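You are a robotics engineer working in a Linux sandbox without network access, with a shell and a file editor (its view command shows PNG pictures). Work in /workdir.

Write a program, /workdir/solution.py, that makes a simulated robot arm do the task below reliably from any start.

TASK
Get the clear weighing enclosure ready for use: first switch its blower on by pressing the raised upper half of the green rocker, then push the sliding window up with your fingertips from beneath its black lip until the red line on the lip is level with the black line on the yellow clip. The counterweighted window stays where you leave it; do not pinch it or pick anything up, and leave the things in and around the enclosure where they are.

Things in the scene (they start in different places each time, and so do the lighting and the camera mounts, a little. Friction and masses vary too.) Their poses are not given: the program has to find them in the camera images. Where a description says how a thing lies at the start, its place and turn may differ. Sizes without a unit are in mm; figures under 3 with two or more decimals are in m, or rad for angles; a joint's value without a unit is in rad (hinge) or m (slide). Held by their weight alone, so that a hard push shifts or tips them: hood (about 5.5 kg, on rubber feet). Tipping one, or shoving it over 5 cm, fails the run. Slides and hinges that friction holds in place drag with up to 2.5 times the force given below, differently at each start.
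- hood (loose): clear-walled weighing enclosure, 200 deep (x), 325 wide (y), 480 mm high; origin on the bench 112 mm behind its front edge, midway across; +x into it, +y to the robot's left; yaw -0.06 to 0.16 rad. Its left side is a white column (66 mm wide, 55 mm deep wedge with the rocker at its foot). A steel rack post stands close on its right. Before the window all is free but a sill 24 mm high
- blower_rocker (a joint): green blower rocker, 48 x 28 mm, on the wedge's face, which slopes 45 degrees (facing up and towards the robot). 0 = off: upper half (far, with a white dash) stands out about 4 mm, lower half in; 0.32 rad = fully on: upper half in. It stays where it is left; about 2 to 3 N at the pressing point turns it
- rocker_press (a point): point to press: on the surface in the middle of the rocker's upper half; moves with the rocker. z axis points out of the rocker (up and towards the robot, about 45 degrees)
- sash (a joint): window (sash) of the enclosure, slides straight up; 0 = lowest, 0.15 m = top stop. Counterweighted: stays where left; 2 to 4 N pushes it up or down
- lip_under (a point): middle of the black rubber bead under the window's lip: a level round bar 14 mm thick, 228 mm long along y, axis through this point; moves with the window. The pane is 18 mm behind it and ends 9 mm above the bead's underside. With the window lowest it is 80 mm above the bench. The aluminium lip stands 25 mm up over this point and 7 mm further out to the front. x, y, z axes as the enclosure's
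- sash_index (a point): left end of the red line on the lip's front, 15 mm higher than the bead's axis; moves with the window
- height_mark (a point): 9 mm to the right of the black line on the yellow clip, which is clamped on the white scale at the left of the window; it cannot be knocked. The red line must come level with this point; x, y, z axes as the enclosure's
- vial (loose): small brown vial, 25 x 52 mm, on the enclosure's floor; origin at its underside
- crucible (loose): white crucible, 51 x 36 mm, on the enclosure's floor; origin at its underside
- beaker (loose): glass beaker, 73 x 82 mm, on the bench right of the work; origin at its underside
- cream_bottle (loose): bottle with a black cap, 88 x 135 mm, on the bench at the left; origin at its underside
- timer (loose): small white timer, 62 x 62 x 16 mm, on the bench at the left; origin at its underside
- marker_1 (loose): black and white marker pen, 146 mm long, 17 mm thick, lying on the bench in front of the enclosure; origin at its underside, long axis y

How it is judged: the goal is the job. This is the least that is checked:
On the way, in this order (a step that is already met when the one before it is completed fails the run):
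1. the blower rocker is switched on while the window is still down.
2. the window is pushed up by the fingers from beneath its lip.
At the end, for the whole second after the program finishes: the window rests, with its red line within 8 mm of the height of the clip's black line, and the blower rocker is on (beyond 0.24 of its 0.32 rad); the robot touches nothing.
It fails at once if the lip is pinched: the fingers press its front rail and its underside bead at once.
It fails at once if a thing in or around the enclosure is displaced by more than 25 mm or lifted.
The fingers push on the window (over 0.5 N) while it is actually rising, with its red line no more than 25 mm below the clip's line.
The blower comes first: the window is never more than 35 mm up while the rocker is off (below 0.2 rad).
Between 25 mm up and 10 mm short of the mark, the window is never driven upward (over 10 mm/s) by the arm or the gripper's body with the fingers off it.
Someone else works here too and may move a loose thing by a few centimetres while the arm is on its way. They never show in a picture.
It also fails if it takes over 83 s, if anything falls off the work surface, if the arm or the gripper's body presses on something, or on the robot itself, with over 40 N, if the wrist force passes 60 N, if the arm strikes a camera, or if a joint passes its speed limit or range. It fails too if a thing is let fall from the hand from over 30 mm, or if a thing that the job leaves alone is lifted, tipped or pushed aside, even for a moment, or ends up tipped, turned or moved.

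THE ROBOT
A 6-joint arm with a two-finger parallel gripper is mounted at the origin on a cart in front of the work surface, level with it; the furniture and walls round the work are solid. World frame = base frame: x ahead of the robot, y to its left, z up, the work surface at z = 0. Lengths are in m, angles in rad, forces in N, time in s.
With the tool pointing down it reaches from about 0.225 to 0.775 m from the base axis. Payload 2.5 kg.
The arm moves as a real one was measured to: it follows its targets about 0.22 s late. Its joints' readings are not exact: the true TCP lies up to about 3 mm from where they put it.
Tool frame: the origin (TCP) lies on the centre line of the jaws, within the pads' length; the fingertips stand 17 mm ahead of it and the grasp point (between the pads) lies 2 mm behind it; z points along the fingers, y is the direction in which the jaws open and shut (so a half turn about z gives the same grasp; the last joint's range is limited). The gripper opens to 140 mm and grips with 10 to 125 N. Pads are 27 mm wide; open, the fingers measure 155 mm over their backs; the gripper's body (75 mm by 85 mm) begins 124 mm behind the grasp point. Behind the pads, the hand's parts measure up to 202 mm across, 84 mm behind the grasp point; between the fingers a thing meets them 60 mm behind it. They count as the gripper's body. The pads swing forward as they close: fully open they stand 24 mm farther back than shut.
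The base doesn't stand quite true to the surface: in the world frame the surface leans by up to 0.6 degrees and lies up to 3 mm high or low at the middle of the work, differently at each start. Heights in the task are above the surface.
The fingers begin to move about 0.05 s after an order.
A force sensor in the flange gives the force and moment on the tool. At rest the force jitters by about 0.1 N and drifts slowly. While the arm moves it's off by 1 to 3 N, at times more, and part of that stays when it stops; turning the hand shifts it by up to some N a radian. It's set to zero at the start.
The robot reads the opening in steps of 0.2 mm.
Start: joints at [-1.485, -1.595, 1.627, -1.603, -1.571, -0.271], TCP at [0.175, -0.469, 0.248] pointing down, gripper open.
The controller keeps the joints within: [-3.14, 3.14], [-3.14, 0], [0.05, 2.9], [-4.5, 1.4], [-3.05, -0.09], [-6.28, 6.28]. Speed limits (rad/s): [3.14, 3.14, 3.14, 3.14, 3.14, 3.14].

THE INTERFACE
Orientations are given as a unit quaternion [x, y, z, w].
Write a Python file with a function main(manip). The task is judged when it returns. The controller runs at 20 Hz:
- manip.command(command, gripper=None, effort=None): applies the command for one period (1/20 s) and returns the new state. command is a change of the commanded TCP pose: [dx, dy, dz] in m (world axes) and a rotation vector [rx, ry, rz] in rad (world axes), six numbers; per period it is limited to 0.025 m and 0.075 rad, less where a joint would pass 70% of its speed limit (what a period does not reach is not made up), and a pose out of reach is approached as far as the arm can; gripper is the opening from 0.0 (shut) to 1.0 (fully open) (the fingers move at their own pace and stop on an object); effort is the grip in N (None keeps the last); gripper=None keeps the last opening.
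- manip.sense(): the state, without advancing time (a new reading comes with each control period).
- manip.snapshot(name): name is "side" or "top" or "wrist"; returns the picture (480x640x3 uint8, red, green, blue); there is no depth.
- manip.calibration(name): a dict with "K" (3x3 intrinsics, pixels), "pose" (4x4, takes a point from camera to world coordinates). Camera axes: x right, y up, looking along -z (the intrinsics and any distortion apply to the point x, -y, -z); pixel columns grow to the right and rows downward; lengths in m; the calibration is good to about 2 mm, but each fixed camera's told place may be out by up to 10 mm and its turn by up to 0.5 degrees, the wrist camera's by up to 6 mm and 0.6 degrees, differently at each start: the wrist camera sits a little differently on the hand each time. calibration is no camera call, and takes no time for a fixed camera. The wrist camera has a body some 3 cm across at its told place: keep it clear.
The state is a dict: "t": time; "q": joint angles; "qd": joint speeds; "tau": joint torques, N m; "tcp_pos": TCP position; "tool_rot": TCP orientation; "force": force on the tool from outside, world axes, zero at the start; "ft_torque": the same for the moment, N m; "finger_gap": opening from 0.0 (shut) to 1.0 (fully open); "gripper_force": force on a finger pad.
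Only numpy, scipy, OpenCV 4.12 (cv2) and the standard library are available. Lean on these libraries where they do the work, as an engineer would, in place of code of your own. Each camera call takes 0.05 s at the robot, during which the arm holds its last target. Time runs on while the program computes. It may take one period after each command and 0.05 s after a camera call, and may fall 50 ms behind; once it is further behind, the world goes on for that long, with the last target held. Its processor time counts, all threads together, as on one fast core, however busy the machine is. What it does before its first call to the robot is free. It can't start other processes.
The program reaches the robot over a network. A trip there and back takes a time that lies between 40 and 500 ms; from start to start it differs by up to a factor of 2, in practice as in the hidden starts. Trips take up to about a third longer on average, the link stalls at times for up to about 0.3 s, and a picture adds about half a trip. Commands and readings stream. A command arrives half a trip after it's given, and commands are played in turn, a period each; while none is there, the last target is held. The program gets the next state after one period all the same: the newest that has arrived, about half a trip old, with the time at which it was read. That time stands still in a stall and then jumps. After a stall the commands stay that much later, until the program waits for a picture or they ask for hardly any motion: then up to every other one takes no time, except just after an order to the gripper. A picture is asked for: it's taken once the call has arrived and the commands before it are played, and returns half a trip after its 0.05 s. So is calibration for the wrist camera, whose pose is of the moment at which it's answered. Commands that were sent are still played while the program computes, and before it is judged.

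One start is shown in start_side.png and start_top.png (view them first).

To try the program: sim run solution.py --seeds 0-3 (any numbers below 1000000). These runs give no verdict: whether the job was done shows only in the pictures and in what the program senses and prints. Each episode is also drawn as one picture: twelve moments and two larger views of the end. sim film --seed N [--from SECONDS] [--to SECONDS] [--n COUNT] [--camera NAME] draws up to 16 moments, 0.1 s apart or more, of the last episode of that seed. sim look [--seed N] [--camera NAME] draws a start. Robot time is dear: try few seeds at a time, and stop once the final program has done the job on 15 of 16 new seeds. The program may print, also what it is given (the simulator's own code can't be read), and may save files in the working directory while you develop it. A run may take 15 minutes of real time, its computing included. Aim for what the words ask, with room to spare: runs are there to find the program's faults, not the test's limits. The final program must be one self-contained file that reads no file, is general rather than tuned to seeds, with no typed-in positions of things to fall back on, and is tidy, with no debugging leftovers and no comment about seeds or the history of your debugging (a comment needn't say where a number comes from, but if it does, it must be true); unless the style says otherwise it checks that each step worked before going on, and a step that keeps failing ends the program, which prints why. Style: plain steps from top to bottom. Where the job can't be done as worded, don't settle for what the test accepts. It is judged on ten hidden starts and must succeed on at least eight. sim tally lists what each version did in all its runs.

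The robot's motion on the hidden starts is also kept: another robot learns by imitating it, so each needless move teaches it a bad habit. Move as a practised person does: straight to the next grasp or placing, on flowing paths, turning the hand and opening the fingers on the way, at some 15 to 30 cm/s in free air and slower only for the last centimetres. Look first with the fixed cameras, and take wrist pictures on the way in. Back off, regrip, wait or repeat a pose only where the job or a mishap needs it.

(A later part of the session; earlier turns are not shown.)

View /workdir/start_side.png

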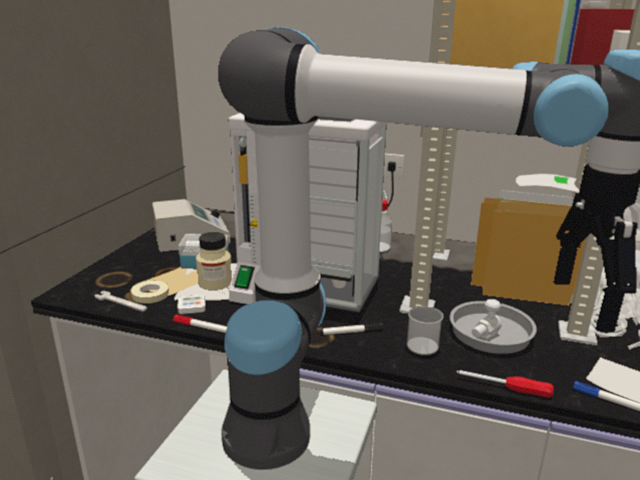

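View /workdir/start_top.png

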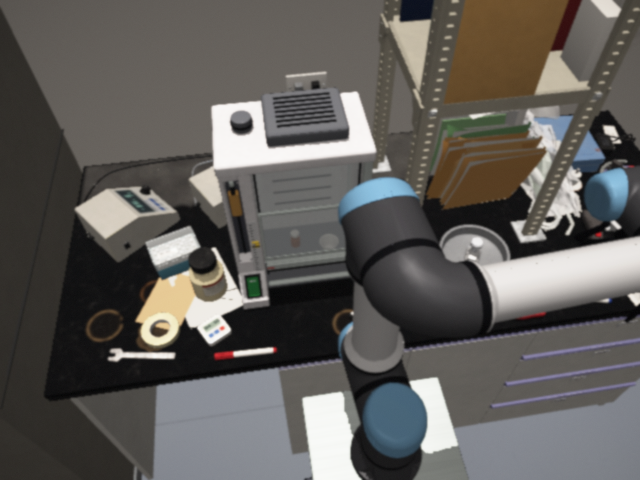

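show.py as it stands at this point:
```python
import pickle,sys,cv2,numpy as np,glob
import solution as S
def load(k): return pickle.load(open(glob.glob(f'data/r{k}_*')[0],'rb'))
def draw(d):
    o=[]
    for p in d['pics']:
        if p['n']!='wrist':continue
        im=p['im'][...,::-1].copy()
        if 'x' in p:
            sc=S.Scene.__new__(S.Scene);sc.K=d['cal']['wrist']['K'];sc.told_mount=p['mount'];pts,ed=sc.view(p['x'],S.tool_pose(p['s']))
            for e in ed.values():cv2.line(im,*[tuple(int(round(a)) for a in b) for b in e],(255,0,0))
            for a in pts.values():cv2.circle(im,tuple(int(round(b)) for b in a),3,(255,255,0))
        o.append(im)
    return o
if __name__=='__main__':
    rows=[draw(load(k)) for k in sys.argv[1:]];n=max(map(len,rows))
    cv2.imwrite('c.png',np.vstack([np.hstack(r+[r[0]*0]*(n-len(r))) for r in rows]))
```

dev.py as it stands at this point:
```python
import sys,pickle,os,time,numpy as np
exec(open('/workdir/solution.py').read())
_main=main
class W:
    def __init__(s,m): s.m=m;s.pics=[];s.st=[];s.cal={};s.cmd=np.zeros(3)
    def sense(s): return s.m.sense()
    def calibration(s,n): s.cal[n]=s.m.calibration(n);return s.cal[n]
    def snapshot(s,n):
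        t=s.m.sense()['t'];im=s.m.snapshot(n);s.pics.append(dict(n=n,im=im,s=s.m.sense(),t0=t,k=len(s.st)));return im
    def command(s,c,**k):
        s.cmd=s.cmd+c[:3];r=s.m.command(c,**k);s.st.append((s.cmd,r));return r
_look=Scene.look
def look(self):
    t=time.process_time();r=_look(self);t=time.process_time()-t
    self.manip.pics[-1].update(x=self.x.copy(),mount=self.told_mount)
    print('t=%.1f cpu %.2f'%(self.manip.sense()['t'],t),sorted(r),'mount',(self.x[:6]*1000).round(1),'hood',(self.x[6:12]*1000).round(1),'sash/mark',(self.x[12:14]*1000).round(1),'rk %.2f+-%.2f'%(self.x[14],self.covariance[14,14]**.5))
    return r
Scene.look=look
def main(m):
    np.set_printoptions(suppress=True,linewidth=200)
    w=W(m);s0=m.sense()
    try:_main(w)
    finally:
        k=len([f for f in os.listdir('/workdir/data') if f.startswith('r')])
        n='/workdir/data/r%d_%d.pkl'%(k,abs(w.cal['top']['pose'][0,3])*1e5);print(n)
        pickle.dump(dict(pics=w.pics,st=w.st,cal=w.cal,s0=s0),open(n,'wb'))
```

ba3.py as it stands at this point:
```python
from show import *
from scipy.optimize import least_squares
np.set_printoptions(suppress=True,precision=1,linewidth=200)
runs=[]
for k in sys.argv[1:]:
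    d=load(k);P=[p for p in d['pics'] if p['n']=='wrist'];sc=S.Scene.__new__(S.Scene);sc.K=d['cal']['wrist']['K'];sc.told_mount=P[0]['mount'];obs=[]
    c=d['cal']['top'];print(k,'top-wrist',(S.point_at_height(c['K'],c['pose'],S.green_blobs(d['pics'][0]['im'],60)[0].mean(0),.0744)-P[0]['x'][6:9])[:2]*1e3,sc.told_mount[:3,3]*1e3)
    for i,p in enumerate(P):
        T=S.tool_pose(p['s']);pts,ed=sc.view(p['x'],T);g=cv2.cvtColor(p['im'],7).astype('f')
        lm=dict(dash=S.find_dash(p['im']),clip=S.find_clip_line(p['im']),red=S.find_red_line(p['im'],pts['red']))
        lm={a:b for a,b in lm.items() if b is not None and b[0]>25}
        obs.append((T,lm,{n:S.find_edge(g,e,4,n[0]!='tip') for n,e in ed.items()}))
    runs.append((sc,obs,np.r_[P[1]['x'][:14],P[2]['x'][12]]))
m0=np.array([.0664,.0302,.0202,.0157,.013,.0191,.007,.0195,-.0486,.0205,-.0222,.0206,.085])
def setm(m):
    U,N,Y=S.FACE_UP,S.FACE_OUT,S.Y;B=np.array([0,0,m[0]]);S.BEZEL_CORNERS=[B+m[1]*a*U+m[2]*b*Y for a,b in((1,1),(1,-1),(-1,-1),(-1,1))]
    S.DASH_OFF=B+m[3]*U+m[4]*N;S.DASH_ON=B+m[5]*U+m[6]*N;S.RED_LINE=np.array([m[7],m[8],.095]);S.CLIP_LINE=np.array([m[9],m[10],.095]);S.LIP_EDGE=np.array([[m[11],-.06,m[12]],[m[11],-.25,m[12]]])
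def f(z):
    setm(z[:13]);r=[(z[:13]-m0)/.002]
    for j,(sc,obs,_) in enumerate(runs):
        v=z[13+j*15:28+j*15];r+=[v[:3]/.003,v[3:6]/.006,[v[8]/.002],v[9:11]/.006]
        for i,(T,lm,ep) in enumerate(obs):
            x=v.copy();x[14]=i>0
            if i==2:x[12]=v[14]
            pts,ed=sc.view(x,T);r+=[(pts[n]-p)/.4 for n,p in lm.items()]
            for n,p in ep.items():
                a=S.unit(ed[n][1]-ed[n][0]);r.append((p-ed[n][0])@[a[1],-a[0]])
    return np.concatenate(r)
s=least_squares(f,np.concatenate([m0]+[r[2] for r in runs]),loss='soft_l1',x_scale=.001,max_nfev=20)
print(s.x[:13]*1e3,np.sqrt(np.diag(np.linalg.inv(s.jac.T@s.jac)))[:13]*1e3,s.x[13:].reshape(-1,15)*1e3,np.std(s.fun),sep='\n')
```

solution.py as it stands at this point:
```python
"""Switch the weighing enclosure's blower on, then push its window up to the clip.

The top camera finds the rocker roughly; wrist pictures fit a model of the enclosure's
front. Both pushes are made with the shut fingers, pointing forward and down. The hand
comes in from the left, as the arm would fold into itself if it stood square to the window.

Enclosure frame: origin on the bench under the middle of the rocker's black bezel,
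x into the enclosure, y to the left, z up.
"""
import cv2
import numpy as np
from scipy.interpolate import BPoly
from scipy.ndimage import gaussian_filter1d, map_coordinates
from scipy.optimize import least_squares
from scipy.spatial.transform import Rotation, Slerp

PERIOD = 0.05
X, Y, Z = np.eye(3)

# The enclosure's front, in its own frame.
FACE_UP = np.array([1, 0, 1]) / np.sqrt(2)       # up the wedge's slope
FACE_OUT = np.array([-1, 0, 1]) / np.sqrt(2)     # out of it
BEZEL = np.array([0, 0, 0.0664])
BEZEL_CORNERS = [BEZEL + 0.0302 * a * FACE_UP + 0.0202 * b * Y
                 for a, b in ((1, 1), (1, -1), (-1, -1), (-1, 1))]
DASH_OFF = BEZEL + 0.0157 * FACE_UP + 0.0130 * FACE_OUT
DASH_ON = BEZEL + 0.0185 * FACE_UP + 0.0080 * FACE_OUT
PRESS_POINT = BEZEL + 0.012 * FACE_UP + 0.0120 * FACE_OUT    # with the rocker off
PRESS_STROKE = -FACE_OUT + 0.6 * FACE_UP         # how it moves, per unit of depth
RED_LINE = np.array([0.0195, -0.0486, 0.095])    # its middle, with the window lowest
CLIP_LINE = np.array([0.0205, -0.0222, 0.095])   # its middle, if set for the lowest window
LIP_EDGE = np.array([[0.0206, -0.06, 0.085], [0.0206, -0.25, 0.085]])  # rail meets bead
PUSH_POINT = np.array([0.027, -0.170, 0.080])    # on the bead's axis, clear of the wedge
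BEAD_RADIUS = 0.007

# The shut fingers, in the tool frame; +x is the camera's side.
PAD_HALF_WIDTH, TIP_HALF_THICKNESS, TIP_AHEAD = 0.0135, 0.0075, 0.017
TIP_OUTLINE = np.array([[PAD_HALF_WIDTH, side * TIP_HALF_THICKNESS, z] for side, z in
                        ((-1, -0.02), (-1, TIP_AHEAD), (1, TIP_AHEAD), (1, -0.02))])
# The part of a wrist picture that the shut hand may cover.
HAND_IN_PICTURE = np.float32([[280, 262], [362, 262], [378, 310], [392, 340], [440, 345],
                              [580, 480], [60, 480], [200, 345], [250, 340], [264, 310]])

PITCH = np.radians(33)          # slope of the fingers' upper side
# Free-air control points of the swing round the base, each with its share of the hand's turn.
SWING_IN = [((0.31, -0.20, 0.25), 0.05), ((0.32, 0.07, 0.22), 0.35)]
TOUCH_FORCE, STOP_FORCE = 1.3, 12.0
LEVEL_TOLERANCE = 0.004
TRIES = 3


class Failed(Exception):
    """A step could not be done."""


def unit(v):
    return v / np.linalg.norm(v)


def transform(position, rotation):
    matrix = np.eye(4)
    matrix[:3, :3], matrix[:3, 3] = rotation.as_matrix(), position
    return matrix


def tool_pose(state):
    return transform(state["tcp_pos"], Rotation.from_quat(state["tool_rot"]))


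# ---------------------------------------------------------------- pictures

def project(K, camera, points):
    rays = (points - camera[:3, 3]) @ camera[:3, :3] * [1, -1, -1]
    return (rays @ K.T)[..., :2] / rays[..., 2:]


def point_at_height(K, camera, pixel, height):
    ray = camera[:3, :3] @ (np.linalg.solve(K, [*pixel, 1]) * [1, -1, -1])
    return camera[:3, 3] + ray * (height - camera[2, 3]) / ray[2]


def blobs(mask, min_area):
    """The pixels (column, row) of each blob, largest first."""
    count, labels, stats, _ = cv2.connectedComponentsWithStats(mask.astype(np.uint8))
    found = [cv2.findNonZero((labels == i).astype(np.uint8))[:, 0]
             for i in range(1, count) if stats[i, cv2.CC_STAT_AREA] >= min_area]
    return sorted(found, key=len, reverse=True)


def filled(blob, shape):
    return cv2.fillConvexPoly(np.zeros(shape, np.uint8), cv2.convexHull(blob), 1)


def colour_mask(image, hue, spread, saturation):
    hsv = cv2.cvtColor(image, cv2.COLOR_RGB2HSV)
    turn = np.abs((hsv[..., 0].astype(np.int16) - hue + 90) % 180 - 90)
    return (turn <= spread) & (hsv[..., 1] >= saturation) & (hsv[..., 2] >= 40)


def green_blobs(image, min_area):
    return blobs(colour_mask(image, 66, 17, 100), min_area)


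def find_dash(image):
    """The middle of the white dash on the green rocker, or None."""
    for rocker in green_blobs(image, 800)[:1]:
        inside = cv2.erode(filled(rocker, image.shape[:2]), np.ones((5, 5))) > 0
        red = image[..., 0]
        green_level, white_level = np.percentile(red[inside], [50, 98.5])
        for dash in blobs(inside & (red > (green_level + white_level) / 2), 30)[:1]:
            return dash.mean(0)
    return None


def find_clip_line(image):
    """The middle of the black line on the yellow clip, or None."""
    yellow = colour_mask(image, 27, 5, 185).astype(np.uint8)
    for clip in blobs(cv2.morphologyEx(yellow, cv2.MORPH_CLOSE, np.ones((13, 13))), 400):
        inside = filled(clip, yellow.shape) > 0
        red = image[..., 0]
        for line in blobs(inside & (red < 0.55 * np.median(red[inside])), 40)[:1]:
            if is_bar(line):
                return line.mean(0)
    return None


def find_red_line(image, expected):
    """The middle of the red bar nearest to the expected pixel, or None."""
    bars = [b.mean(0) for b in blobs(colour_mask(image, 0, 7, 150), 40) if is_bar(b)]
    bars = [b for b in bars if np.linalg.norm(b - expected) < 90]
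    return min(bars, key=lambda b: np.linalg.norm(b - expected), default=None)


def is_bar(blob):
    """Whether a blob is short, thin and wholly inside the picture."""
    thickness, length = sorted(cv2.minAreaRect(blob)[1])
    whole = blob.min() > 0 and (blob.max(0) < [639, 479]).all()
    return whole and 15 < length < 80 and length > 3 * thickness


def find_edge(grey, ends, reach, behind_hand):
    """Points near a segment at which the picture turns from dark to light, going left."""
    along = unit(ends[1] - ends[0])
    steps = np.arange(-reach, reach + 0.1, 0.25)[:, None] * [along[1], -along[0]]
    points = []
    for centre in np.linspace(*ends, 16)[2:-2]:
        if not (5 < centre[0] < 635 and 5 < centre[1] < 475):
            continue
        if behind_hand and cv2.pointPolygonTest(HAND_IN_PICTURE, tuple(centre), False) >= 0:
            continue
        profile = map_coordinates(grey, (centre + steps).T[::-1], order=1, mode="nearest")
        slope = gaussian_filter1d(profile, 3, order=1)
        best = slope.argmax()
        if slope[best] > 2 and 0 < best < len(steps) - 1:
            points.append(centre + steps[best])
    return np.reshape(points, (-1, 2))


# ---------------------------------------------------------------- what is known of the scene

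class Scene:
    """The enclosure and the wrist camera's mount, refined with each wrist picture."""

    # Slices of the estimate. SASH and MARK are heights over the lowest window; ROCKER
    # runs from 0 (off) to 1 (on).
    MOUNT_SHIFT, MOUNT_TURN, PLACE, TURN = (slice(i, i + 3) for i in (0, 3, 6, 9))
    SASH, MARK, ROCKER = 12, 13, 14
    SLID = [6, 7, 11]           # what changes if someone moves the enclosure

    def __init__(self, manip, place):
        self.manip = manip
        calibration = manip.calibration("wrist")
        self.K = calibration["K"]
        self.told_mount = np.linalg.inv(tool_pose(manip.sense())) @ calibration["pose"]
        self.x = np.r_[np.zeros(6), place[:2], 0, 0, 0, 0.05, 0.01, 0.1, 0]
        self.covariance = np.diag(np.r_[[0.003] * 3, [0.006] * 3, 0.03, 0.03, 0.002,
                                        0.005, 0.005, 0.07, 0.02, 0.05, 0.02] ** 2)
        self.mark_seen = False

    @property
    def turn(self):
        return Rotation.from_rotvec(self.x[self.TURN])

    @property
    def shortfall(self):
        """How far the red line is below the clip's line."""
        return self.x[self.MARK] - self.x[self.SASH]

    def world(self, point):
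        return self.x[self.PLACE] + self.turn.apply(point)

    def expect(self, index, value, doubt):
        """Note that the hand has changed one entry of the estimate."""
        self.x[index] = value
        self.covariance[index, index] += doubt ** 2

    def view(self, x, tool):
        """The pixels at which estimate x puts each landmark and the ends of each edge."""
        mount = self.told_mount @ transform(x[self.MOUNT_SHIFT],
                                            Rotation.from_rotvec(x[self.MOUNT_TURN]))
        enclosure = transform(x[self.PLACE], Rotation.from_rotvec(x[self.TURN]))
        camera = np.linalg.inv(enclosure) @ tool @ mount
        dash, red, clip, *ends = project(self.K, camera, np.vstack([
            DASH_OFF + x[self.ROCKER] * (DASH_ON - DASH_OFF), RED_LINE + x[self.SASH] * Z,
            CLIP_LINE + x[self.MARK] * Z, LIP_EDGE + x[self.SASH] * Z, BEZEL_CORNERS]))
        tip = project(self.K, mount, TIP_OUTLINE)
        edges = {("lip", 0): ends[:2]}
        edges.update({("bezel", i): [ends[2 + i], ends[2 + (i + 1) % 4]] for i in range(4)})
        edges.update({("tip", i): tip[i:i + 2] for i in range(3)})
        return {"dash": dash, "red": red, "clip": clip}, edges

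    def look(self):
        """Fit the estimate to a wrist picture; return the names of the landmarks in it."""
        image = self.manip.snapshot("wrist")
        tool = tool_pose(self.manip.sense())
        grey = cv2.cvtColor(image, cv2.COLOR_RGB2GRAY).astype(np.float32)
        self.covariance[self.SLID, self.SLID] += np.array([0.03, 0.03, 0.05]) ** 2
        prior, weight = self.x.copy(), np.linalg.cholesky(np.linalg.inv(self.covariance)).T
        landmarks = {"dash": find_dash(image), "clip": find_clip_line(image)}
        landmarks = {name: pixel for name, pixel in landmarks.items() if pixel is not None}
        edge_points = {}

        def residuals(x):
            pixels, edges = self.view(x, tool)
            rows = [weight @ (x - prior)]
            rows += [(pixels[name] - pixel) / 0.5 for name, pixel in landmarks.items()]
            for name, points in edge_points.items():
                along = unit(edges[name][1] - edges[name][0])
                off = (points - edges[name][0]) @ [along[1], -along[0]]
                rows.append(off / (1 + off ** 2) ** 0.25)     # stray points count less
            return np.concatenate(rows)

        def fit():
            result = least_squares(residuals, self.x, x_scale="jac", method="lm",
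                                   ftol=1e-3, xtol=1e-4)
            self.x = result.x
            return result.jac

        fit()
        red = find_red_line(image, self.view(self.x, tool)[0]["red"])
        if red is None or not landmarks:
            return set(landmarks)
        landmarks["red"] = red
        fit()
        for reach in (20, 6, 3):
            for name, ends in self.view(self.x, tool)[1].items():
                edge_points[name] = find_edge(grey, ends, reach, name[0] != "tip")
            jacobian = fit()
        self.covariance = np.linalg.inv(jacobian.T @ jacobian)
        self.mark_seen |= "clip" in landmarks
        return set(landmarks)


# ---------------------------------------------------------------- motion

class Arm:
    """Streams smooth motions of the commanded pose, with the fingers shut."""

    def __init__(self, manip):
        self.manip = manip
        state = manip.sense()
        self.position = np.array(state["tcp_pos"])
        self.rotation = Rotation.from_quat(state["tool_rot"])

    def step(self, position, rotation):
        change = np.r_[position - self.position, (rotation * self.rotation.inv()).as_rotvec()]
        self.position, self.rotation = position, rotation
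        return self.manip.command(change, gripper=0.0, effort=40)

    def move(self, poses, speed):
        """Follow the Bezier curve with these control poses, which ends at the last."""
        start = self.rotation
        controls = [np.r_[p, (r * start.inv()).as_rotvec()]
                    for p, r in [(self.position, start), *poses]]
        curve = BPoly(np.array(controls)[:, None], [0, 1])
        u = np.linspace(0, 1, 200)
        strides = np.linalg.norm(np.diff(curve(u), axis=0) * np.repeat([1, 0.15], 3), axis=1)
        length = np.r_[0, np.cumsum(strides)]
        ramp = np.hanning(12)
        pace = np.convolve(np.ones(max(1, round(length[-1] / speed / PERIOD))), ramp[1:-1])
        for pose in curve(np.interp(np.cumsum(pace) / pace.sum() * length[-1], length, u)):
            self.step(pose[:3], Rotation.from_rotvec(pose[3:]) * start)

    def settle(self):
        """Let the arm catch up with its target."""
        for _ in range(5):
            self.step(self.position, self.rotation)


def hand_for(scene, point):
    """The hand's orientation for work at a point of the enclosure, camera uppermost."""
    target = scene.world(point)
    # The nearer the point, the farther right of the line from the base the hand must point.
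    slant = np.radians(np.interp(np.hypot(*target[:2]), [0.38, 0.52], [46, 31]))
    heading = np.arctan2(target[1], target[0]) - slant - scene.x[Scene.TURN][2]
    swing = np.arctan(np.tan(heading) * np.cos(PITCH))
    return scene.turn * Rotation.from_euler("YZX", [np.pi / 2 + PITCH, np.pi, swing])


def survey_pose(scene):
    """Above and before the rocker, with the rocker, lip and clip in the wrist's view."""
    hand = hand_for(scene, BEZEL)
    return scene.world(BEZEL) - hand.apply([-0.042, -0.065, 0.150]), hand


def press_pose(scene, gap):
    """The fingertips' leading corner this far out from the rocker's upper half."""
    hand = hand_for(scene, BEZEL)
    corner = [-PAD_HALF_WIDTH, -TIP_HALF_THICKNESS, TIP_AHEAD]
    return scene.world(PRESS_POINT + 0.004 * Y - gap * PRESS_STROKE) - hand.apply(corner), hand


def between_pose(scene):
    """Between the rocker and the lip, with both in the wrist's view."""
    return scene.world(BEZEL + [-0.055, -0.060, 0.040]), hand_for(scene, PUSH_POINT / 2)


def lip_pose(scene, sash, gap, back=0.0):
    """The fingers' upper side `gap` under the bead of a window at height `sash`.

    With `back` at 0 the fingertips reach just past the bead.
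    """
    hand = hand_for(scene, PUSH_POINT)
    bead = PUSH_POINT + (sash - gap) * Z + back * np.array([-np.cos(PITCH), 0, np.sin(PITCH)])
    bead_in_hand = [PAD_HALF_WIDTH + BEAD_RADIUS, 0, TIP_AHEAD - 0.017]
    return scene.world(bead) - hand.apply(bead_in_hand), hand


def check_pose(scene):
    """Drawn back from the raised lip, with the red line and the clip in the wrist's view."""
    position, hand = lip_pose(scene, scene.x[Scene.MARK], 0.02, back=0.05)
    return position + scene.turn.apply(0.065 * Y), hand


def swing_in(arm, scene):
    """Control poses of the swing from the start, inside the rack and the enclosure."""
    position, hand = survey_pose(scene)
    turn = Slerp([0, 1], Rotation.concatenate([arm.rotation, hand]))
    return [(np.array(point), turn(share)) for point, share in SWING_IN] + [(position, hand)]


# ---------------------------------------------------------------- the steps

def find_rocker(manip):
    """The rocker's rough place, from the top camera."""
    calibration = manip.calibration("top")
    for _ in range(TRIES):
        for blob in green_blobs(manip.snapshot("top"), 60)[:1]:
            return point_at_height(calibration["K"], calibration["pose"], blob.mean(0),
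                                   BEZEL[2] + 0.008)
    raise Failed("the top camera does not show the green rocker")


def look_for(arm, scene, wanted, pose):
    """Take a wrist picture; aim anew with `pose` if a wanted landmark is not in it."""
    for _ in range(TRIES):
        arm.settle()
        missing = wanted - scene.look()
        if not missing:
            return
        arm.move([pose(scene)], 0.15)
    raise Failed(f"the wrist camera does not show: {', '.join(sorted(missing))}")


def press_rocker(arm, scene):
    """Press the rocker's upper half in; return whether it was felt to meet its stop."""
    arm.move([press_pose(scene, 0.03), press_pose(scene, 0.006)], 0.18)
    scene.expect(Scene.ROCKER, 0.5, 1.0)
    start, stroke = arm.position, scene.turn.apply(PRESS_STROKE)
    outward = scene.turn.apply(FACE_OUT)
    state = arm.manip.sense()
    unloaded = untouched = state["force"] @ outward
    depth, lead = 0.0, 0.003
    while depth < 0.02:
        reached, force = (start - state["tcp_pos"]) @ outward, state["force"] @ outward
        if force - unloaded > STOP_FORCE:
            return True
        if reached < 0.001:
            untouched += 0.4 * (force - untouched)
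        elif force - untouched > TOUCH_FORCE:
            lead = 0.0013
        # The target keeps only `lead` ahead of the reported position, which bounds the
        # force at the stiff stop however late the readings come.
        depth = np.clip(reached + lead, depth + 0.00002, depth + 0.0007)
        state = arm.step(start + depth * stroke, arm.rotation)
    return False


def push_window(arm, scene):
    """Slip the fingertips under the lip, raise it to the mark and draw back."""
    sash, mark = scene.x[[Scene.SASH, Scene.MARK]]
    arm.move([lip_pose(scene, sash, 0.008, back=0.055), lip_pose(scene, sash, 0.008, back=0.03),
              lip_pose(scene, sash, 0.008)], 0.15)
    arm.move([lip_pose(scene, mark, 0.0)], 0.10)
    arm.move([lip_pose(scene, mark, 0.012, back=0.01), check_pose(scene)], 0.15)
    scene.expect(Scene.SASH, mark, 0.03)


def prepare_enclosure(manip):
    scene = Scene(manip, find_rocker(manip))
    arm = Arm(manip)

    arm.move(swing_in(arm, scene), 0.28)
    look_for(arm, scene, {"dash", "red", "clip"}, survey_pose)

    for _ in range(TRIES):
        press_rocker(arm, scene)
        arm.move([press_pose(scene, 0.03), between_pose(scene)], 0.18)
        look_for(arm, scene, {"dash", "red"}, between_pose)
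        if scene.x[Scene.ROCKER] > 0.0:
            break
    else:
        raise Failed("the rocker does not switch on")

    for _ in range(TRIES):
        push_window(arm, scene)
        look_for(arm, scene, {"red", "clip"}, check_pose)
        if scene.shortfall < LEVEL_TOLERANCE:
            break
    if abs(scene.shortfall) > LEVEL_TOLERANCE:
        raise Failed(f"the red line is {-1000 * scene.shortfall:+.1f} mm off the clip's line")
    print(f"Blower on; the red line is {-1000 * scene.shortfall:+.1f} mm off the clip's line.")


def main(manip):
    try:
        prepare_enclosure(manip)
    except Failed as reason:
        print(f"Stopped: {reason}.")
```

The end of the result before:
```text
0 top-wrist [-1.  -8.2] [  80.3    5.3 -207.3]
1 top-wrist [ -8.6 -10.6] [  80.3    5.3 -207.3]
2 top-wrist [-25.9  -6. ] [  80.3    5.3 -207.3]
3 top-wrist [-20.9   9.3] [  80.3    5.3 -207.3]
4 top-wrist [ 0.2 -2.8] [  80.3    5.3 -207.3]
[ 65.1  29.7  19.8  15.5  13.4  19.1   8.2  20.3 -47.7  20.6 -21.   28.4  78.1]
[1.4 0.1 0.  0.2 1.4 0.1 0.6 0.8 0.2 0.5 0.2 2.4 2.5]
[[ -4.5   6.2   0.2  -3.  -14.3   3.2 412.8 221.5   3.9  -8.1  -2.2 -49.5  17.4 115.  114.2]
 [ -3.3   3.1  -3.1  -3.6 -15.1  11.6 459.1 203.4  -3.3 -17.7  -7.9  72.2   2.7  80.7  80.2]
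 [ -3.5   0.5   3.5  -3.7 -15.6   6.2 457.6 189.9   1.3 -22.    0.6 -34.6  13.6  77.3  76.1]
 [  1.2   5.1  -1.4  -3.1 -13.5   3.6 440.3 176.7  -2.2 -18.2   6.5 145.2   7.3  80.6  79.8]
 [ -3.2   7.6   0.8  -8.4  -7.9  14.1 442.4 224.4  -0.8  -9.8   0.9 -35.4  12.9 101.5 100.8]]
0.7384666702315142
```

```bash
cd /workdir; python - <<'E'
s=open('ba3.py').read()
s=s.replace("m0=np.array([.0664,.0302,.0202,.0157,.013,.0191,.007,.0195,-.0486,.0205,-.0222,.0206,.085])","""m0=np.array([.0664,.0302,.0202,.0157,.013,.0191,.007,.0195,-.0486,.0205,-.0222,.0206,.085,0,0,.0075,.0075,.017,0]);sg=np.r_[[.002]*13,.02,.1,.002,.002,.001,.03];M=len(m0)
def und(p,K,z):
    c=K[:2,2];q=(p-c)/K[0,0];return c+K[0,0]*q*(1+z[13]+z[14]*(q**2).sum(-1,keepdims=True))""")
s=s.replace("U,N,Y=S.FACE_UP,S.FACE_OUT,S.Y;","a=np.pi/4+m[18];U=np.array([np.cos(a),0,np.sin(a)]);N=np.array([-U[2],0,U[0]]);Y=S.Y;S.TIP_OUTLINE=np.array([[.0135,-m[16],-.02],[.0135,-m[15],m[17]],[.0135,m[15],m[17]],[.0135,m[16],-.02]]);")
s=s.replace("setm(z[:13]);r=[(z[:13]-m0)/.002]","setm(z[:M]);r=[(z[:M]-m0)/sg]").replace("z[13+j*15:28+j*15]","z[M+j*15:M+15+j*15]").replace("(pts[n]-p)","(pts[n]-und(p,sc.K,z))").replace("(p-ed[n][0])","(und(p,sc.K,z)-ed[n][0])").replace("[:13]*1e3","[:M]*1e3").replace("x[13:]","x[M:]")
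s+='''
for k in sys.argv[1:]: print(load(k)['cal']['wrist']['K'].ravel()[[0,2,5]], list(load(k)['cal']['wrist']))
'''
open('ba3.py','w').write(s)
E
python ba3.py 0 1 2 3 4
```

```text
0 top-wrist [-1.  -8.2] [  80.3    5.3 -207.3]
1 top-wrist [ -8.6 -10.6] [  80.3    5.3 -207.3]
2 top-wrist [-25.9  -6. ] [  80.3    5.3 -207.3]
3 top-wrist [-20.9   9.3] [  80.3    5.3 -207.3]
4 top-wrist [ 0.2 -2.8] [  80.3    5.3 -207.3]
[ 63.9  29.9  19.8  15.8  13.8  19.3   8.   19.5 -47.6  19.8 -21.   27.4  78.5 -13.7 -13.1   7.4   7.5  16.6  13. ]
[ 1.7  0.1  0.1  0.4  1.4  0.3  0.6  0.8  0.2  0.6  0.2  2.4  2.5  3.5  3.5  0.1  0.1  1.1 17.8]
[[ -4.    6.2   4.4  -3.4 -12.2   0.4 413.5 221.6   4.2  -9.4   0.1 -55.9  17.1 114.7 114.1]
 [ -3.2   2.9  -0.4  -3.5 -14.6   7.6 461.  202.9  -4.  -19.   -7.9  65.3   2.4  80.6  80.1]
 [ -3.2   0.4   6.8  -3.6 -14.2   3.  459.1 189.6   1.  -22.9   0.4 -40.5  13.2  77.2  76. ]
 [  0.9   4.6   0.2  -2.3 -14.7   0.7 442.9 175.6  -3.6 -21.4   5.4 139.1   6.8  80.5  79.5]
 [ -2.9   7.7   4.8  -8.9  -6.7  12.1 443.4 224.4  -0.7 -10.9  -0.  -40.4  12.7 101.6 100.9]]
0.7054097851616193
[533.6 325.5 245.9] ['K', 'pose']
[533.6 325.5 245.9] ['K', 'pose']
[533.6 325.5 245.9] ['K', 'pose']
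[533.6 325.5 245.9] ['K', 'pose']
[533.6 325.5 245.9] ['K', 'pose']
```

```bash
cd /workdir; python - <<'E'
from show import *
from scipy.spatial.transform import Rotation as R
np.set_printoptions(suppress=True,precision=1,linewidth=200)
for k in (0,3):
  d=load(k)
  for p in d['pics'][1:]:
    c=d['s0']['tcp_pos']+d['st'][p['k']-1][0];print()
    for s in [d['st'][p['k']-2][1],d['st'][p['k']-1][1],p['s']]+[x[1] for x in d['st'][p['k']:p['k']+3]]:
        print('%.3f'%s['t'],(s['tcp_pos']-c)*1e3,(R.from_quat(s['tool_rot'])*R.from_quat(p['s']['tool_rot']).inv()).as_rotvec()*1e3,s['qd']*1e3,'<' if s is p['s'] else '')
E
cat >> ba3.py <<'E'
z=s.x;setm(z[:M])
for j,(sc,obs,_) in enumerate(runs):
    v=z[M+j*15:M+15+j*15]
    for i,(T,lm,ep) in enumerate(obs):
        x=v.copy();x[14]=i>0
        if i==2:x[12]=v[14]
        pts,ed=sc.view(x,T);print(j,i,{n:(pts[n]-und(p,sc.K,z)).round(1).tolist() for n,p in lm.items()},end=' ')
        for n,p in ep.items():
            a=S.unit(ed[n][1]-ed[n][0]);r=(und(p,sc.K,z)-ed[n][0])@[a[1],-a[0]]
            if len(r):print(n[0][0],'%.1f'%np.median(r),r[[0,-1]] if n[0]=='lip' else '',end=' ')
        print()
E
python ba3.py 0 1 2 3 4 | tail -15
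```

```text

3.583 [ 3.  -7.   1.1] [ 25.7  33.1 -40.6] [ 360.2  363.8  223.5 -816.4 -261.5 -264.6] 
3.633 [ 2.1 -4.6  0.5] [ 16.6  22.  -26.4] [ 250.7  262.6  157.5 -588.4 -182.3 -194.6] 
3.925 [ 0.2 -0.3 -0. ] [0. 0. 0.] [ 21.3  22.8  14.6 -55.4 -17.2 -19.8] <
4.025 [ 0.1 -0.1 -0. ] [-0.8 -1.2  1.3] [  8.5  10.2   6.3 -23.7  -6.7  -8.1] 
4.083 [ 0.  -0.1 -0. ] [-1.1 -1.6  1.7] [  5.7   5.6   5.5 -14.5  -2.4  -4.4] 
4.142 [ 0.  -0.1 -0. ] [-1.2 -1.8  2. ] [ 3.9  3.5  3.3 -9.3 -2.6 -3. ] 

9.142 [2.9 6.2 1.7] [11.1  0.6 16. ] [  38.1   31.1   35.3   89.9 -161.8  131.2] 
9.192 [2.  4.2 1.2] [ 7.2  0.4 10.4] [  25.9   24.9   25.7   61.8 -111.2   95. ] 
9.450 [0.2 0.5 0.1] [0. 0. 0.] [  3.3   3.5   2.9   7.2 -13.6  11.5] <
9.575 [0.1 0.2 0. ] [-0.6 -0.1 -0.9] [ 1.3  0.9  0.9  1.8 -4.7  3.6] 
9.625 [0.  0.1 0. ] [-0.7 -0.1 -1. ] [ 0.9  0.8  0.6  1.1 -2.7  1.9] 
9.675 [0.  0.1 0. ] [-0.8 -0.1 -1.1] [ 0.9  0.3  0.   1.4 -1.8  1.9] 

13.667 [ 2.9 -5.6 -1.4] [ 0.8  0.8 -0.1] [ 180.   -22.2  -79.4  300.4 -102.8  246.9] 
13.700 [ 2.3 -4.3 -1.1] [ 0.7  0.6 -0. ] [143.9 -17.6 -61.9 240.3 -80.9 197.6] 
14.008 [ 0.2 -0.3 -0.1] [0. 0. 0.] [11.2 -1.5 -5.  20.  -7.7 15.9] <

3.517 [ 2.8 -5.9  0.9] [ 26.9  31.  -38.2] [ 346.2  335.8  233.7 -799.  -271.2 -272. ] 
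3.575 [ 1.8 -3.5  0.4] [ 15.9  18.9 -22.6] [ 224.3  225.9  154.  -539.2 -177.5 -187.8] 
3.825 [ 0.2 -0.4 -0. ] [0. 0. 0.] [ 27.1  29.   20.7 -72.1 -21.2 -25.2] <
3.958 [ 0.1 -0.1 -0. ] [-1.4 -1.8  2. ] [  8.1   8.6   6.4 -21.9  -7.8  -8.8] 
4.017 [ 0.  -0.1 -0. ] [-1.7 -2.2  2.4] [  5.    5.1   4.1 -13.4  -4.1  -5.2] 
4.067 [ 0. -0. -0.] [-1.8 -2.3  2.6] [ 3.1  3.3  2.7 -9.5 -1.8 -3.3] 

9.758 [1.2 6.4 0.3] [ 7.7  1.4 12. ] [-48.4  60.9  38.1 -85.4 -83.2 -13.9] 
9.817 [0.7 4.  0.2] [4.6 0.7 7.1] [-32.8  42.3  24.8 -57.9 -54.4 -10.4] 
10.042 [0.1 0.6 0. ] [0. 0. 0.] [-5.4  6.   3.8 -9.3 -9.1 -3.1] <
10.175 [0.  0.2 0. ] [-0.5 -0.1 -0.8] [-1.7  2.   0.9 -3.4 -2.3 -1.2] 
10.225 [ 0.   0.1 -0. ] [-0.6 -0.1 -1. ] [-0.7  1.7  0.5 -1.2 -1.   0. ] 
10.275 [0.  0.1 0. ] [-0.7 -0.2 -1.1] [-0.5  0.9  0.5 -1.4 -2.   0.2] 

14.025 [ 3.5 -4.3 -1.1] [0.6 0.4 0.1] [ 166.   -64.9  -13.2  187.5 -127.9  150.5] 
14.075 [ 2.3 -2.8 -0.7] [0.4 0.2 0.2] [115.2 -45.   -9.3 132.4 -90.2 106.9] 
14.342 [ 0.2 -0.3 -0.1] [0. 0. 0.] [12.7 -4.6 -0.7 14.5 -9.2 11.4] <
0 0 {'dash': [0.4, 0.1], 'clip': [0.3, -0.2], 'red': [0.1, -0.1]} l 0.7 [0.1 1.5] b -0.0  b 0.1  b 0.2  b 0.1  t 0.0  t -0.0  t 0.1  
0 1 {'dash': [0.1, -0.1], 'red': [-0.5, -0.8]} l -0.2 [-0.  -0.2] b 0.0  b 0.1  b 0.0  b 0.1  t 0.1  t -0.1  t 0.2  
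0 2 {'dash': [0.2, 0.1], 'clip': [0.1, 0.2], 'red': [-0.2, 0.5]} l -0.3 [ 0.1 -0.5] b 0.0  b -0.0  b -0.1  t 0.1  t -0.0  t 0.1  
1 0 {'dash': [0.3, -0.1], 'clip': [0.1, -0.1], 'red': [0.2, 0.1]} l 0.8 [-0.1  1.5] b -0.2  b -0.0  b 0.1  b -0.1  t -0.1  t 0.0  t -0.0  
1 1 {'dash': [0.1, 0.0], 'clip': [-0.7, 0.1], 'red': [0.1, -0.3]} l -0.3 [-0.5 -0.2] b 0.1  b 0.1  b -0.3  b -0.3  t -0.1  t 0.0  t -0.1  
1 2 {'dash': [0.1, -0.1], 'clip': [0.3, -0.1], 'red': [0.1, 0.3]} l -0.2 [ 0.1 -0.5] b -0.1  b -0.2  t -0.1  t 0.2  t -0.1  
2 0 {'dash': [0.5, 0.0], 'clip': [0.1, -0.2], 'red': [0.3, -0.3]} l 1.2 [0.6 1.9] b -0.2  b 0.1  b 0.2  b -0.0  t -0.1  t -0.1  t 0.2  
2 1 {'dash': [0.5, 0.1], 'clip': [-0.5, 0.0], 'red': [-0.3, -0.9]} l -0.3 [ 0.2 -0.7] b 0.1  b 0.1  b -0.1  b -0.1  t -0.2  t 0.1  t -0.3  
2 2 {'dash': [0.0, -0.0], 'clip': [0.0, 0.1], 'red': [0.4, 0.2]} l -0.0 [ 0.3 -0.8] b -0.1  b 0.0  b -0.2  t -0.1  t 0.2  t -0.0  
3 0 {'dash': [0.3, -0.2], 'clip': [-0.1, 0.0], 'red': [-0.0, 0.0]} l 0.9 [0.4 1.3] b -0.1  b 0.0  b 0.2  b 0.1  t 6.4  t 0.2  
3 1 {'dash': [0.6, -0.1], 'clip': [-0.2, -0.2], 'red': [-0.2, -0.5]} l -0.3 [-0.2 -0.4] b 0.1  b 0.1  b 0.0  b -0.1  t -0.4  t -0.1  t 0.2  
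3 2 {'clip': [0.2, 0.2], 'red': [0.0, 0.3]} l -0.2 [ 0.2 -0.4] b 0.3  b 1.5  t -0.3  t 0.1  t 0.1  
4 0 {'dash': [0.1, 0.1], 'clip': [0.2, -0.2], 'red': [1.2, 0.1]} l 0.6 [-0.1  1.3] b -0.1  b -0.0  b -0.1  b 0.0  t -0.0  t 0.2  t -0.0  
4 1 {'dash': [0.1, 0.1], 'clip': [-0.3, -0.0], 'red': [-0.3, -0.5]} l -0.2 [-0.1 -0.4] b -0.0  b 0.1  b -0.1  b -0.0  t -0.1  t -0.1  t 0.0  
4 2 {'dash': [0.1, -0.1], 'clip': [0.2, 0.1], 'red': [0.0, 0.4]} l -0.2 [ 0.  -0.5] b -0.1  b -0.1  b -0.1  t -0.0  t 0.1  t -0.0
```

```bash
cd /workdir; python - <<'E'
s=open('solution.py').read()
def rep(a,b):
    global s
    assert a in s,a
    s=s.replace(a,b)
rep("for _ in range(5):\n            self.step","for _ in range(8):\n            self.step")
rep("BEZEL = np.array([0, 0, 0.0664])","BEZEL = np.array([0, 0, 0.0655])")
rep("0.0302 * a * FACE_UP + 0.0202 * b","0.030 * a * FACE_UP + 0.020 * b")
rep("0.0185 * FACE_UP + 0.0080","0.0191 * FACE_UP + 0.0070")
rep("BEZEL + 0.012 * FACE_UP + 0.0120 * FACE_OUT ","BEZEL + 0.011 * FACE_UP + 0.0105 * FACE_OUT ")
rep("""30)[:1]:
            return dash.mean(0)""","""30)[:1]:
            if clear_of_border(dash, 8):
                return dash.mean(0)""")
rep('''def is_bar(blob):''','''def clear_of_border(blob, margin):
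    return blob.min() >= margin and (blob.max(0) < np.array([640, 480]) - margin).all()


def is_bar(blob):''')
rep('''    whole = blob.min() > 0 and (blob.max(0) < [639, 479]).all()
    return whole and 15''','''    return clear_of_border(blob, 2) and 15''')
rep('''    SLID = [6, 7, 11]           # what changes if someone moves the enclosure
''','''    # Doubt at the start, and doubt added before each picture: the joint readings are not
    # exact, and someone may have slid the enclosure along the bench.
    FIRST_DOUBT = np.r_[[0.003] * 3, [0.006] * 3, 0, 0, 0.002, 0.005, 0.005, 0.05, 0.02, 0.05, 0]
    FRESH_DOUBT = np.r_[[0.0007] * 3, [0.002] * 3, 0.03, 0.03, 0.0005, 0, 0, 0.05, 0, 0, 0.02]
''')
rep('''np.diag(np.r_[[0.003] * 3, [0.006] * 3, 0.03, 0.03, 0.002,
                                        0.005, 0.005, 0.07, 0.02, 0.05, 0.02] ** 2)
        self.mark_seen = False
''','''np.diag(self.FIRST_DOUBT ** 2)
''')
rep("        self.mark_seen |= \"clip\" in landmarks\n","")
rep("self.covariance[self.SLID, self.SLID] += np.array([0.03, 0.03, 0.05]) ** 2","self.covariance += np.diag(self.FRESH_DOUBT ** 2)")
rep('''            rows = [weight @ (x - prior)]
            rows += [(pixels[name] - pixel) / 0.5 for name, pixel in landmarks.items()]
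''','''            rows = [weight @ (x - prior)]
            rows += [2 * softened(pixels[name] - pixel) for name, pixel in landmarks.items()]
''')
rep('''                off = (points - edges[name][0]) @ [along[1], -along[0]]
                rows.append(off / (1 + off ** 2) ** 0.25)     # stray points count less
''','''                rows.append(softened((points - edges[name][0]) @ [along[1], -along[0]]))
''')
rep('''def transform(''','''def softened(error):
    """Pixel errors, shrunk so that stray ones count less in a least-squares fit."""
    return error / (1 + error ** 2) ** 0.25


def transform(''')
rep('''            jacobian = fit()
''','''            if min(len(edge_points["tip", side]) for side in (0, 2)) < 2:
                for side in range(3):       # black fingertips on the black bench
                    del edge_points["tip", side]
            jacobian = fit()
''')
rep("[-0.042, -0.065, 0.150]","[-0.050, -0.070, 0.150]")
rep("1.3, 12.0","1.3, 11.0")
rep('''        press_rocker(arm, scene)
''','''        met_stop = press_rocker(arm, scene)
''')
rep("if scene.x[Scene.ROCKER] > 0.0:","if met_stop and scene.x[Scene.ROCKER] > 0.75:")
open('solution.py','w').write(s)
E
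cat > replay.py <<'E'
# re-run the estimator on logged pictures, with a wrong starting place
from show import *
np.set_printoptions(suppress=True,precision=1,linewidth=200)
rng=np.random.default_rng(0)
class M:
    def __init__(s,d):s.d=d;s.P=[p for p in d['pics'] if p['n']=='wrist'];s.i=-1
    def calibration(s,n):return s.d['cal'][n]
    def sense(s):return s.d['s0'] if s.i<0 else s.P[s.i]['s']
    def snapshot(s,n):s.i+=1;return s.P[s.i]['im']
for k in sys.argv[1:]:
    d=load(k);o=[]
    for t in range(6):
        m=M(d);sc=S.Scene(m,m.P[0]['x'][6:9]+rng.uniform(-.05,.05,3));r=[]
        for i in range(3):
            if i: sc.x[6:8]+=rng.uniform(-.03,.03,2)*(t>0);sc.x[11]+=rng.uniform(-.1,.1)*(t>0)
            if i==1:sc.expect(14,.5,1)
            if i==2:sc.expect(12,sc.x[13],.03)
            f=sc.look();r.append(np.r_[len(f),sc.x[[0,1,2,6,7,8,11,12,13]]*1e3,sc.x[14]*100])
        o.append(r)
    o=np.array(o);print(k);print(np.c_[o[0],np.full(3,np.nan),np.ptp(o,axis=0)])
E
python replay.py 0 1 2 3 4
```

```text
0
[[  3.   -1.    4.8  -0.4 415.7 224.7   1.6 -40.5  18.4 116.1  -0.1   nan   0.    0.1   0.1   0.1   0.1   0.1   0.    0.5   0.1   0.    0. ]
 [  2.   -1.2   5.    0.3 415.  222.8   1.9 -51.9  18.3 116.2  98.5   nan   0.    0.1   0.1   0.1   0.1   0.    0.1   0.6   0.    0.1   0.3]
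 [  3.   -1.7   5.2   0.4 414.  223.5   2.2 -51.7 116.6 116.3  98.    nan   0.    0.1   0.1   0.1   0.    0.1   0.1   1.4   0.1   0.1   0.1]]
1
[[  3.    0.9   2.    1.  458.8 208.3  -1.3  80.3   3.9  81.4  -0.2   nan   0.    0.1   0.1   0.2   0.2   0.1   0.1   0.3   0.    0.    0. ]
 [  3.    0.7   2.    1.  459.2 206.6  -2.1  70.7   3.8  81.9  95.7   nan   0.    0.1   0.1   0.2   0.2   0.    0.2   1.2   0.    0.    0.2]
 [  3.    0.6   3.1   0.3 458.8 208.   -2.4  67.5  82.5  82.   97.1   nan   0.    0.1   0.1   0.2   0.1   0.    0.1   1.    0.1   0.    0.2]]
2
[[  3.    1.4  -0.2   2.6 460.5 194.9  -0.3 -21.   14.3  78.5   0.    nan   0.    0.1   0.1   0.3   0.3   0.1   0.1   0.6   0.    0.    0. ]
 [  3.    1.4  -0.    4.1 459.5 192.5   0.5 -38.7  14.3  78.6 101.3   nan   0.    0.1   0.1   0.3   0.2   0.1   0.2   0.8   0.    0.    0.3]
 [  3.    1.3   0.2   4.4 459.  193.7   1.1 -41.4  78.3  78.6  98.8   nan   0.    0.1   0.1   0.2   0.2   0.1   0.1   0.4   0.    0.    0.2]]
3
[[  3.   -0.    2.1   2.3 439.4 187.3  -1.4 161.6   8.2  81.6  -0.2   nan   0.    0.8   0.6   0.8   1.4   1.3   0.1   0.7   0.    0.    0. ]
 [  3.    5.1   3.7   1.4 441.  179.6  -1.4 147.8   8.2  81.8  99.1   nan   0.    0.1   0.1   0.2   0.1   0.1   0.1   1.    0.    0.    0.2]
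 [  2.    4.7   4.2   0.6 441.3 180.6  -1.8 143.7  81.7  81.8  99.6   nan   0.    0.1   0.1   0.2   0.1   0.1   0.1   0.7   0.    0.    0.2]]
4
[[  3.   -0.4   4.7   3.1 445.8 227.7  -1.1 -34.1  14.  102.7  -0.2   nan   0.    0.1   0.9   0.2   1.2   0.2   0.5   1.3   0.    0.2   0. ]
 [  3.   -0.2   4.9   3.4 444.5 226.3  -0.8 -42.5  14.  102.9  97.8   nan   0.    0.1   0.3   0.8   0.5   0.2   0.6   1.    0.    0.1   0.6]
 [  3.   -0.3   5.9   3.3 443.9 227.8  -0.7 -41.  103.3 103.   98.5   nan   0.    0.1   0.2   0.5   0.3   0.2   0.4   1.3   0.1   0.1   0.4]]
```

```bash
cd /workdir; sim run dev.py --seeds 100-105 | grep -v drawn
```

```text
seed 100: ran (15.64 s, 0.21 s of it while the program computed)
  peaks (forces smoothed over 0.04 s; joint_speed as a share of its limit): {'wrist_N': 25.61, 'joint_speed': 0.55}
  printed:
    t=4.0 cpu 0.10 ['clip', 'dash', 'red'] mount [ 1.4  4.6  1.7  2.6  4.4 -3.6] hood [415.6 216.   -0.   -4.3  -0.4 -47.4] sash/mark [21.3 93.4] rk -0.00+-0.02
    t=9.9 cpu 0.07 ['clip', 'dash', 'red'] mount [ 1.7  4.8  2.2  2.6  5.3 -4.1] hood [415.1 215.7  -0.3  -4.7   0.7 -53.1] sash/mark [21.4 93.5] rk 0.97+-0.08
    t=14.3 cpu 0.06 ['clip', 'dash', 'red'] mount [ 1.7  5.7  2.  -1.6  5.6 -2.4] hood [415.5 216.4  -0.3  -5.8  -1.4 -55.1] sash/mark [93.2 93.6] rk 0.97+-0.05
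    Blower on; the red line is -0.4 mm off the clip's line.
    /workdir/data/r7_34761.pkl
seed 101: ran (16.17 s, 0.21 s of it while the program computed)
  peaks (forces smoothed over 0.04 s; joint_speed as a share of its limit): {'wrist_N': 22.5, 'joint_speed': 0.59}
  printed:
    t=3.9 cpu 0.09 ['clip', 'dash', 'red'] mount [ 0.8  4.1  2.3  3.8  5.2 -6.8] hood [470.4 192.8  -1.8  -5.3  -0.2  80. ] sash/mark [ 26.2 114. ] rk -0.00+-0.02
    t=10.2 cpu 0.08 ['dash', 'red'] mount [ 0.4  5.1  2.5  0.2  3.  -3.3] hood [469.8 191.9  -2.7  -0.9   0.2  44.7] sash/mark [ 15.2 113.2] rk 0.98+-0.07
    t=14.8 cpu 0.08 ['clip', 'dash', 'red'] mount [ 1.   5.   1.9 -0.4  5.7 -9.6] hood [470.2 193.7  -2.3  -3.2   1.9  50.2] sash/mark [110.  113.4] rk 0.94+-0.05
    Blower on; the red line is -3.4 mm off the clip's line.
    /workdir/data/r6_35624.pkl
seed 102: ran (15.68 s, 0.19 s of it while the program computed)
  peaks (forces smoothed over 0.04 s; joint_speed as a share of its limit): {'wrist_N': 22.27, 'joint_speed': 0.56}
  printed:
    t=4.0 cpu 0.09 ['clip', 'dash', 'red'] mount [ 1.4 -1.6  4.6 -1.9  3.8 -3.5] hood [432.6 255.2  -1.7  -2.9  -0.6  12.7] sash/mark [15.2 83.8] rk -0.00+-0.02
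    t=10.0 cpu 0.06 ['clip', 'dash', 'red'] mount [ 1.6 -1.5  5.7 -2.2  4.2 -4.5] hood [432.7 255.9  -2.   -2.8  -0.2   7.1] sash/mark [15.4 84.2] rk 0.95+-0.08
    t=14.3 cpu 0.06 ['clip', 'dash', 'red'] mount [ 1.7 -0.8  5.9 -4.9  4.5 -4.2] hood [432.2 256.5  -1.6  -3.6  -1.3   2.6] sash/mark [83.6 84.3] rk 0.96+-0.05
    Blower on; the red line is -0.7 mm off the clip's line.
    /workdir/data/r5_31585.pkl
seed 103: ran (20.2 s, 0.27 s of it while the program computed)
  peaks (forces smoothed over 0.04 s; joint_speed as a share of its limit): {'wrist_N': 23.13, 'joint_speed': 0.59}
  printed:
    t=4.2 cpu 0.09 ['clip', 'dash', 'red'] mount [-1.2  3.7  2.5  2.7  6.2 -7. ] hood [470.3 177.7  -1.5  -5.1  -0.1 165.2] sash/mark [32.  57.2] rk -0.00+-0.02
    t=11.1 cpu 0.07 ['clip', 'dash', 'red'] mount [-1.2  3.6  3.1  3.2  6.  -7.6] hood [470.  176.4  -2.5  -4.6   0.1 145.5] sash/mark [33.4 57.9] rk 0.93+-0.07
    t=15.1 cpu 0.07 ['clip', 'dash', 'red'] mount [-0.9  3.7  3.1  1.9  7.5 -9.7] hood [480.2 171.8  -2.5  -5.8   0.8 154.5] sash/mark [39.2 57.9] rk 0.94+-0.04
    t=18.8 cpu 0.06 ['clip', 'dash', 'red'] mount [ -0.7   3.5   3.3   2.8   8.  -11.4] hood [480.6 172.   -2.9  -5.4   2.2 153.4] sash/mark [57.4 57.8] rk 0.93+-0.04
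    Blower on; the red line is -0.5 mm off the clip's line.
    /workdir/data/r8_34363.pkl
seed 104: ran (15.9 s, 0.17 s of it while the program computed)
  peaks (forces smoothed over 0.04 s; joint_speed as a share of its limit): {'wrist_N': 23.67, 'joint_speed': 0.55}
  printed:
    t=4.0 cpu 0.10 ['clip', 'dash', 'red'] mount [ 2.2  4.   0.3  2.6  3.8 -4. ] hood [461.2 210.4  -0.3  -4.3  -0.7 -30.4] sash/mark [  9.4 104.7] rk -0.00+-0.02
    t=9.9 cpu 0.07 ['clip', 'dash', 'red'] mount [ 2.4  4.3  0.8  2.   4.6 -4.7] hood [460.4 210.6  -0.7  -4.3   0.7 -33. ] sash/mark [  9.2 104.7] rk 0.95+-0.08
    t=14.5 cpu 0.07 ['clip', 'dash', 'red'] mount [ 2.4  5.   0.7 -1.6  4.9 -2.5] hood [460.1 210.7  -0.7  -4.9  -1.6 -33.1] sash/mark [104.8 104.8] rk 0.96+-0.05
    Blower on; the red line is +0.0 mm off the clip's line.
    /workdir/data/r9_34342.pkl
seed 105: ran (16.15 s, 0.21 s of it while the program computed)
  peaks (forces smoothed over 0.04 s; joint_speed as a share of its limit): {'wrist_N': 22.87, 'joint_speed': 0.59}
  printed:
    t=4.2 cpu 0.08 ['clip', 'dash', 'red'] mount [-3.4  1.   0.  -1.2  7.1 -6.5] hood [455.7 172.9   0.6  -5.1   0.1  64.4] sash/mark [10.3 66.5] rk -0.00+-0.02
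    t=10.4 cpu 0.07 ['clip', 'dash', 'red'] mount [ -3.1   1.1   0.3  -1.3   8.2 -10.8] hood [455.  172.4   1.   -7.1   1.4  54.5] sash/mark [10.1 66.6] rk 0.99+-0.07
    t=14.8 cpu 0.07 ['clip', 'dash', 'red'] mount [ -3.2   1.9   0.1  -4.9   7.7 -11. ] hood [454.5 173.2   1.2  -8.9  -0.1  49.1] sash/mark [66.9 66.5] rk 0.97+-0.04
    Blower on; the red line is +0.3 mm off the clip's line.
    /workdir/data/r10_32898.pkl
6 run
```

```bash
cd /workdir; python - <<'E'
from show import *
a=draw(load(6));b=draw(load(8))
cv2.imwrite('c.png',np.vstack([np.hstack(a),np.hstack(b[:3])]))
E
```

View /workdir/c.png

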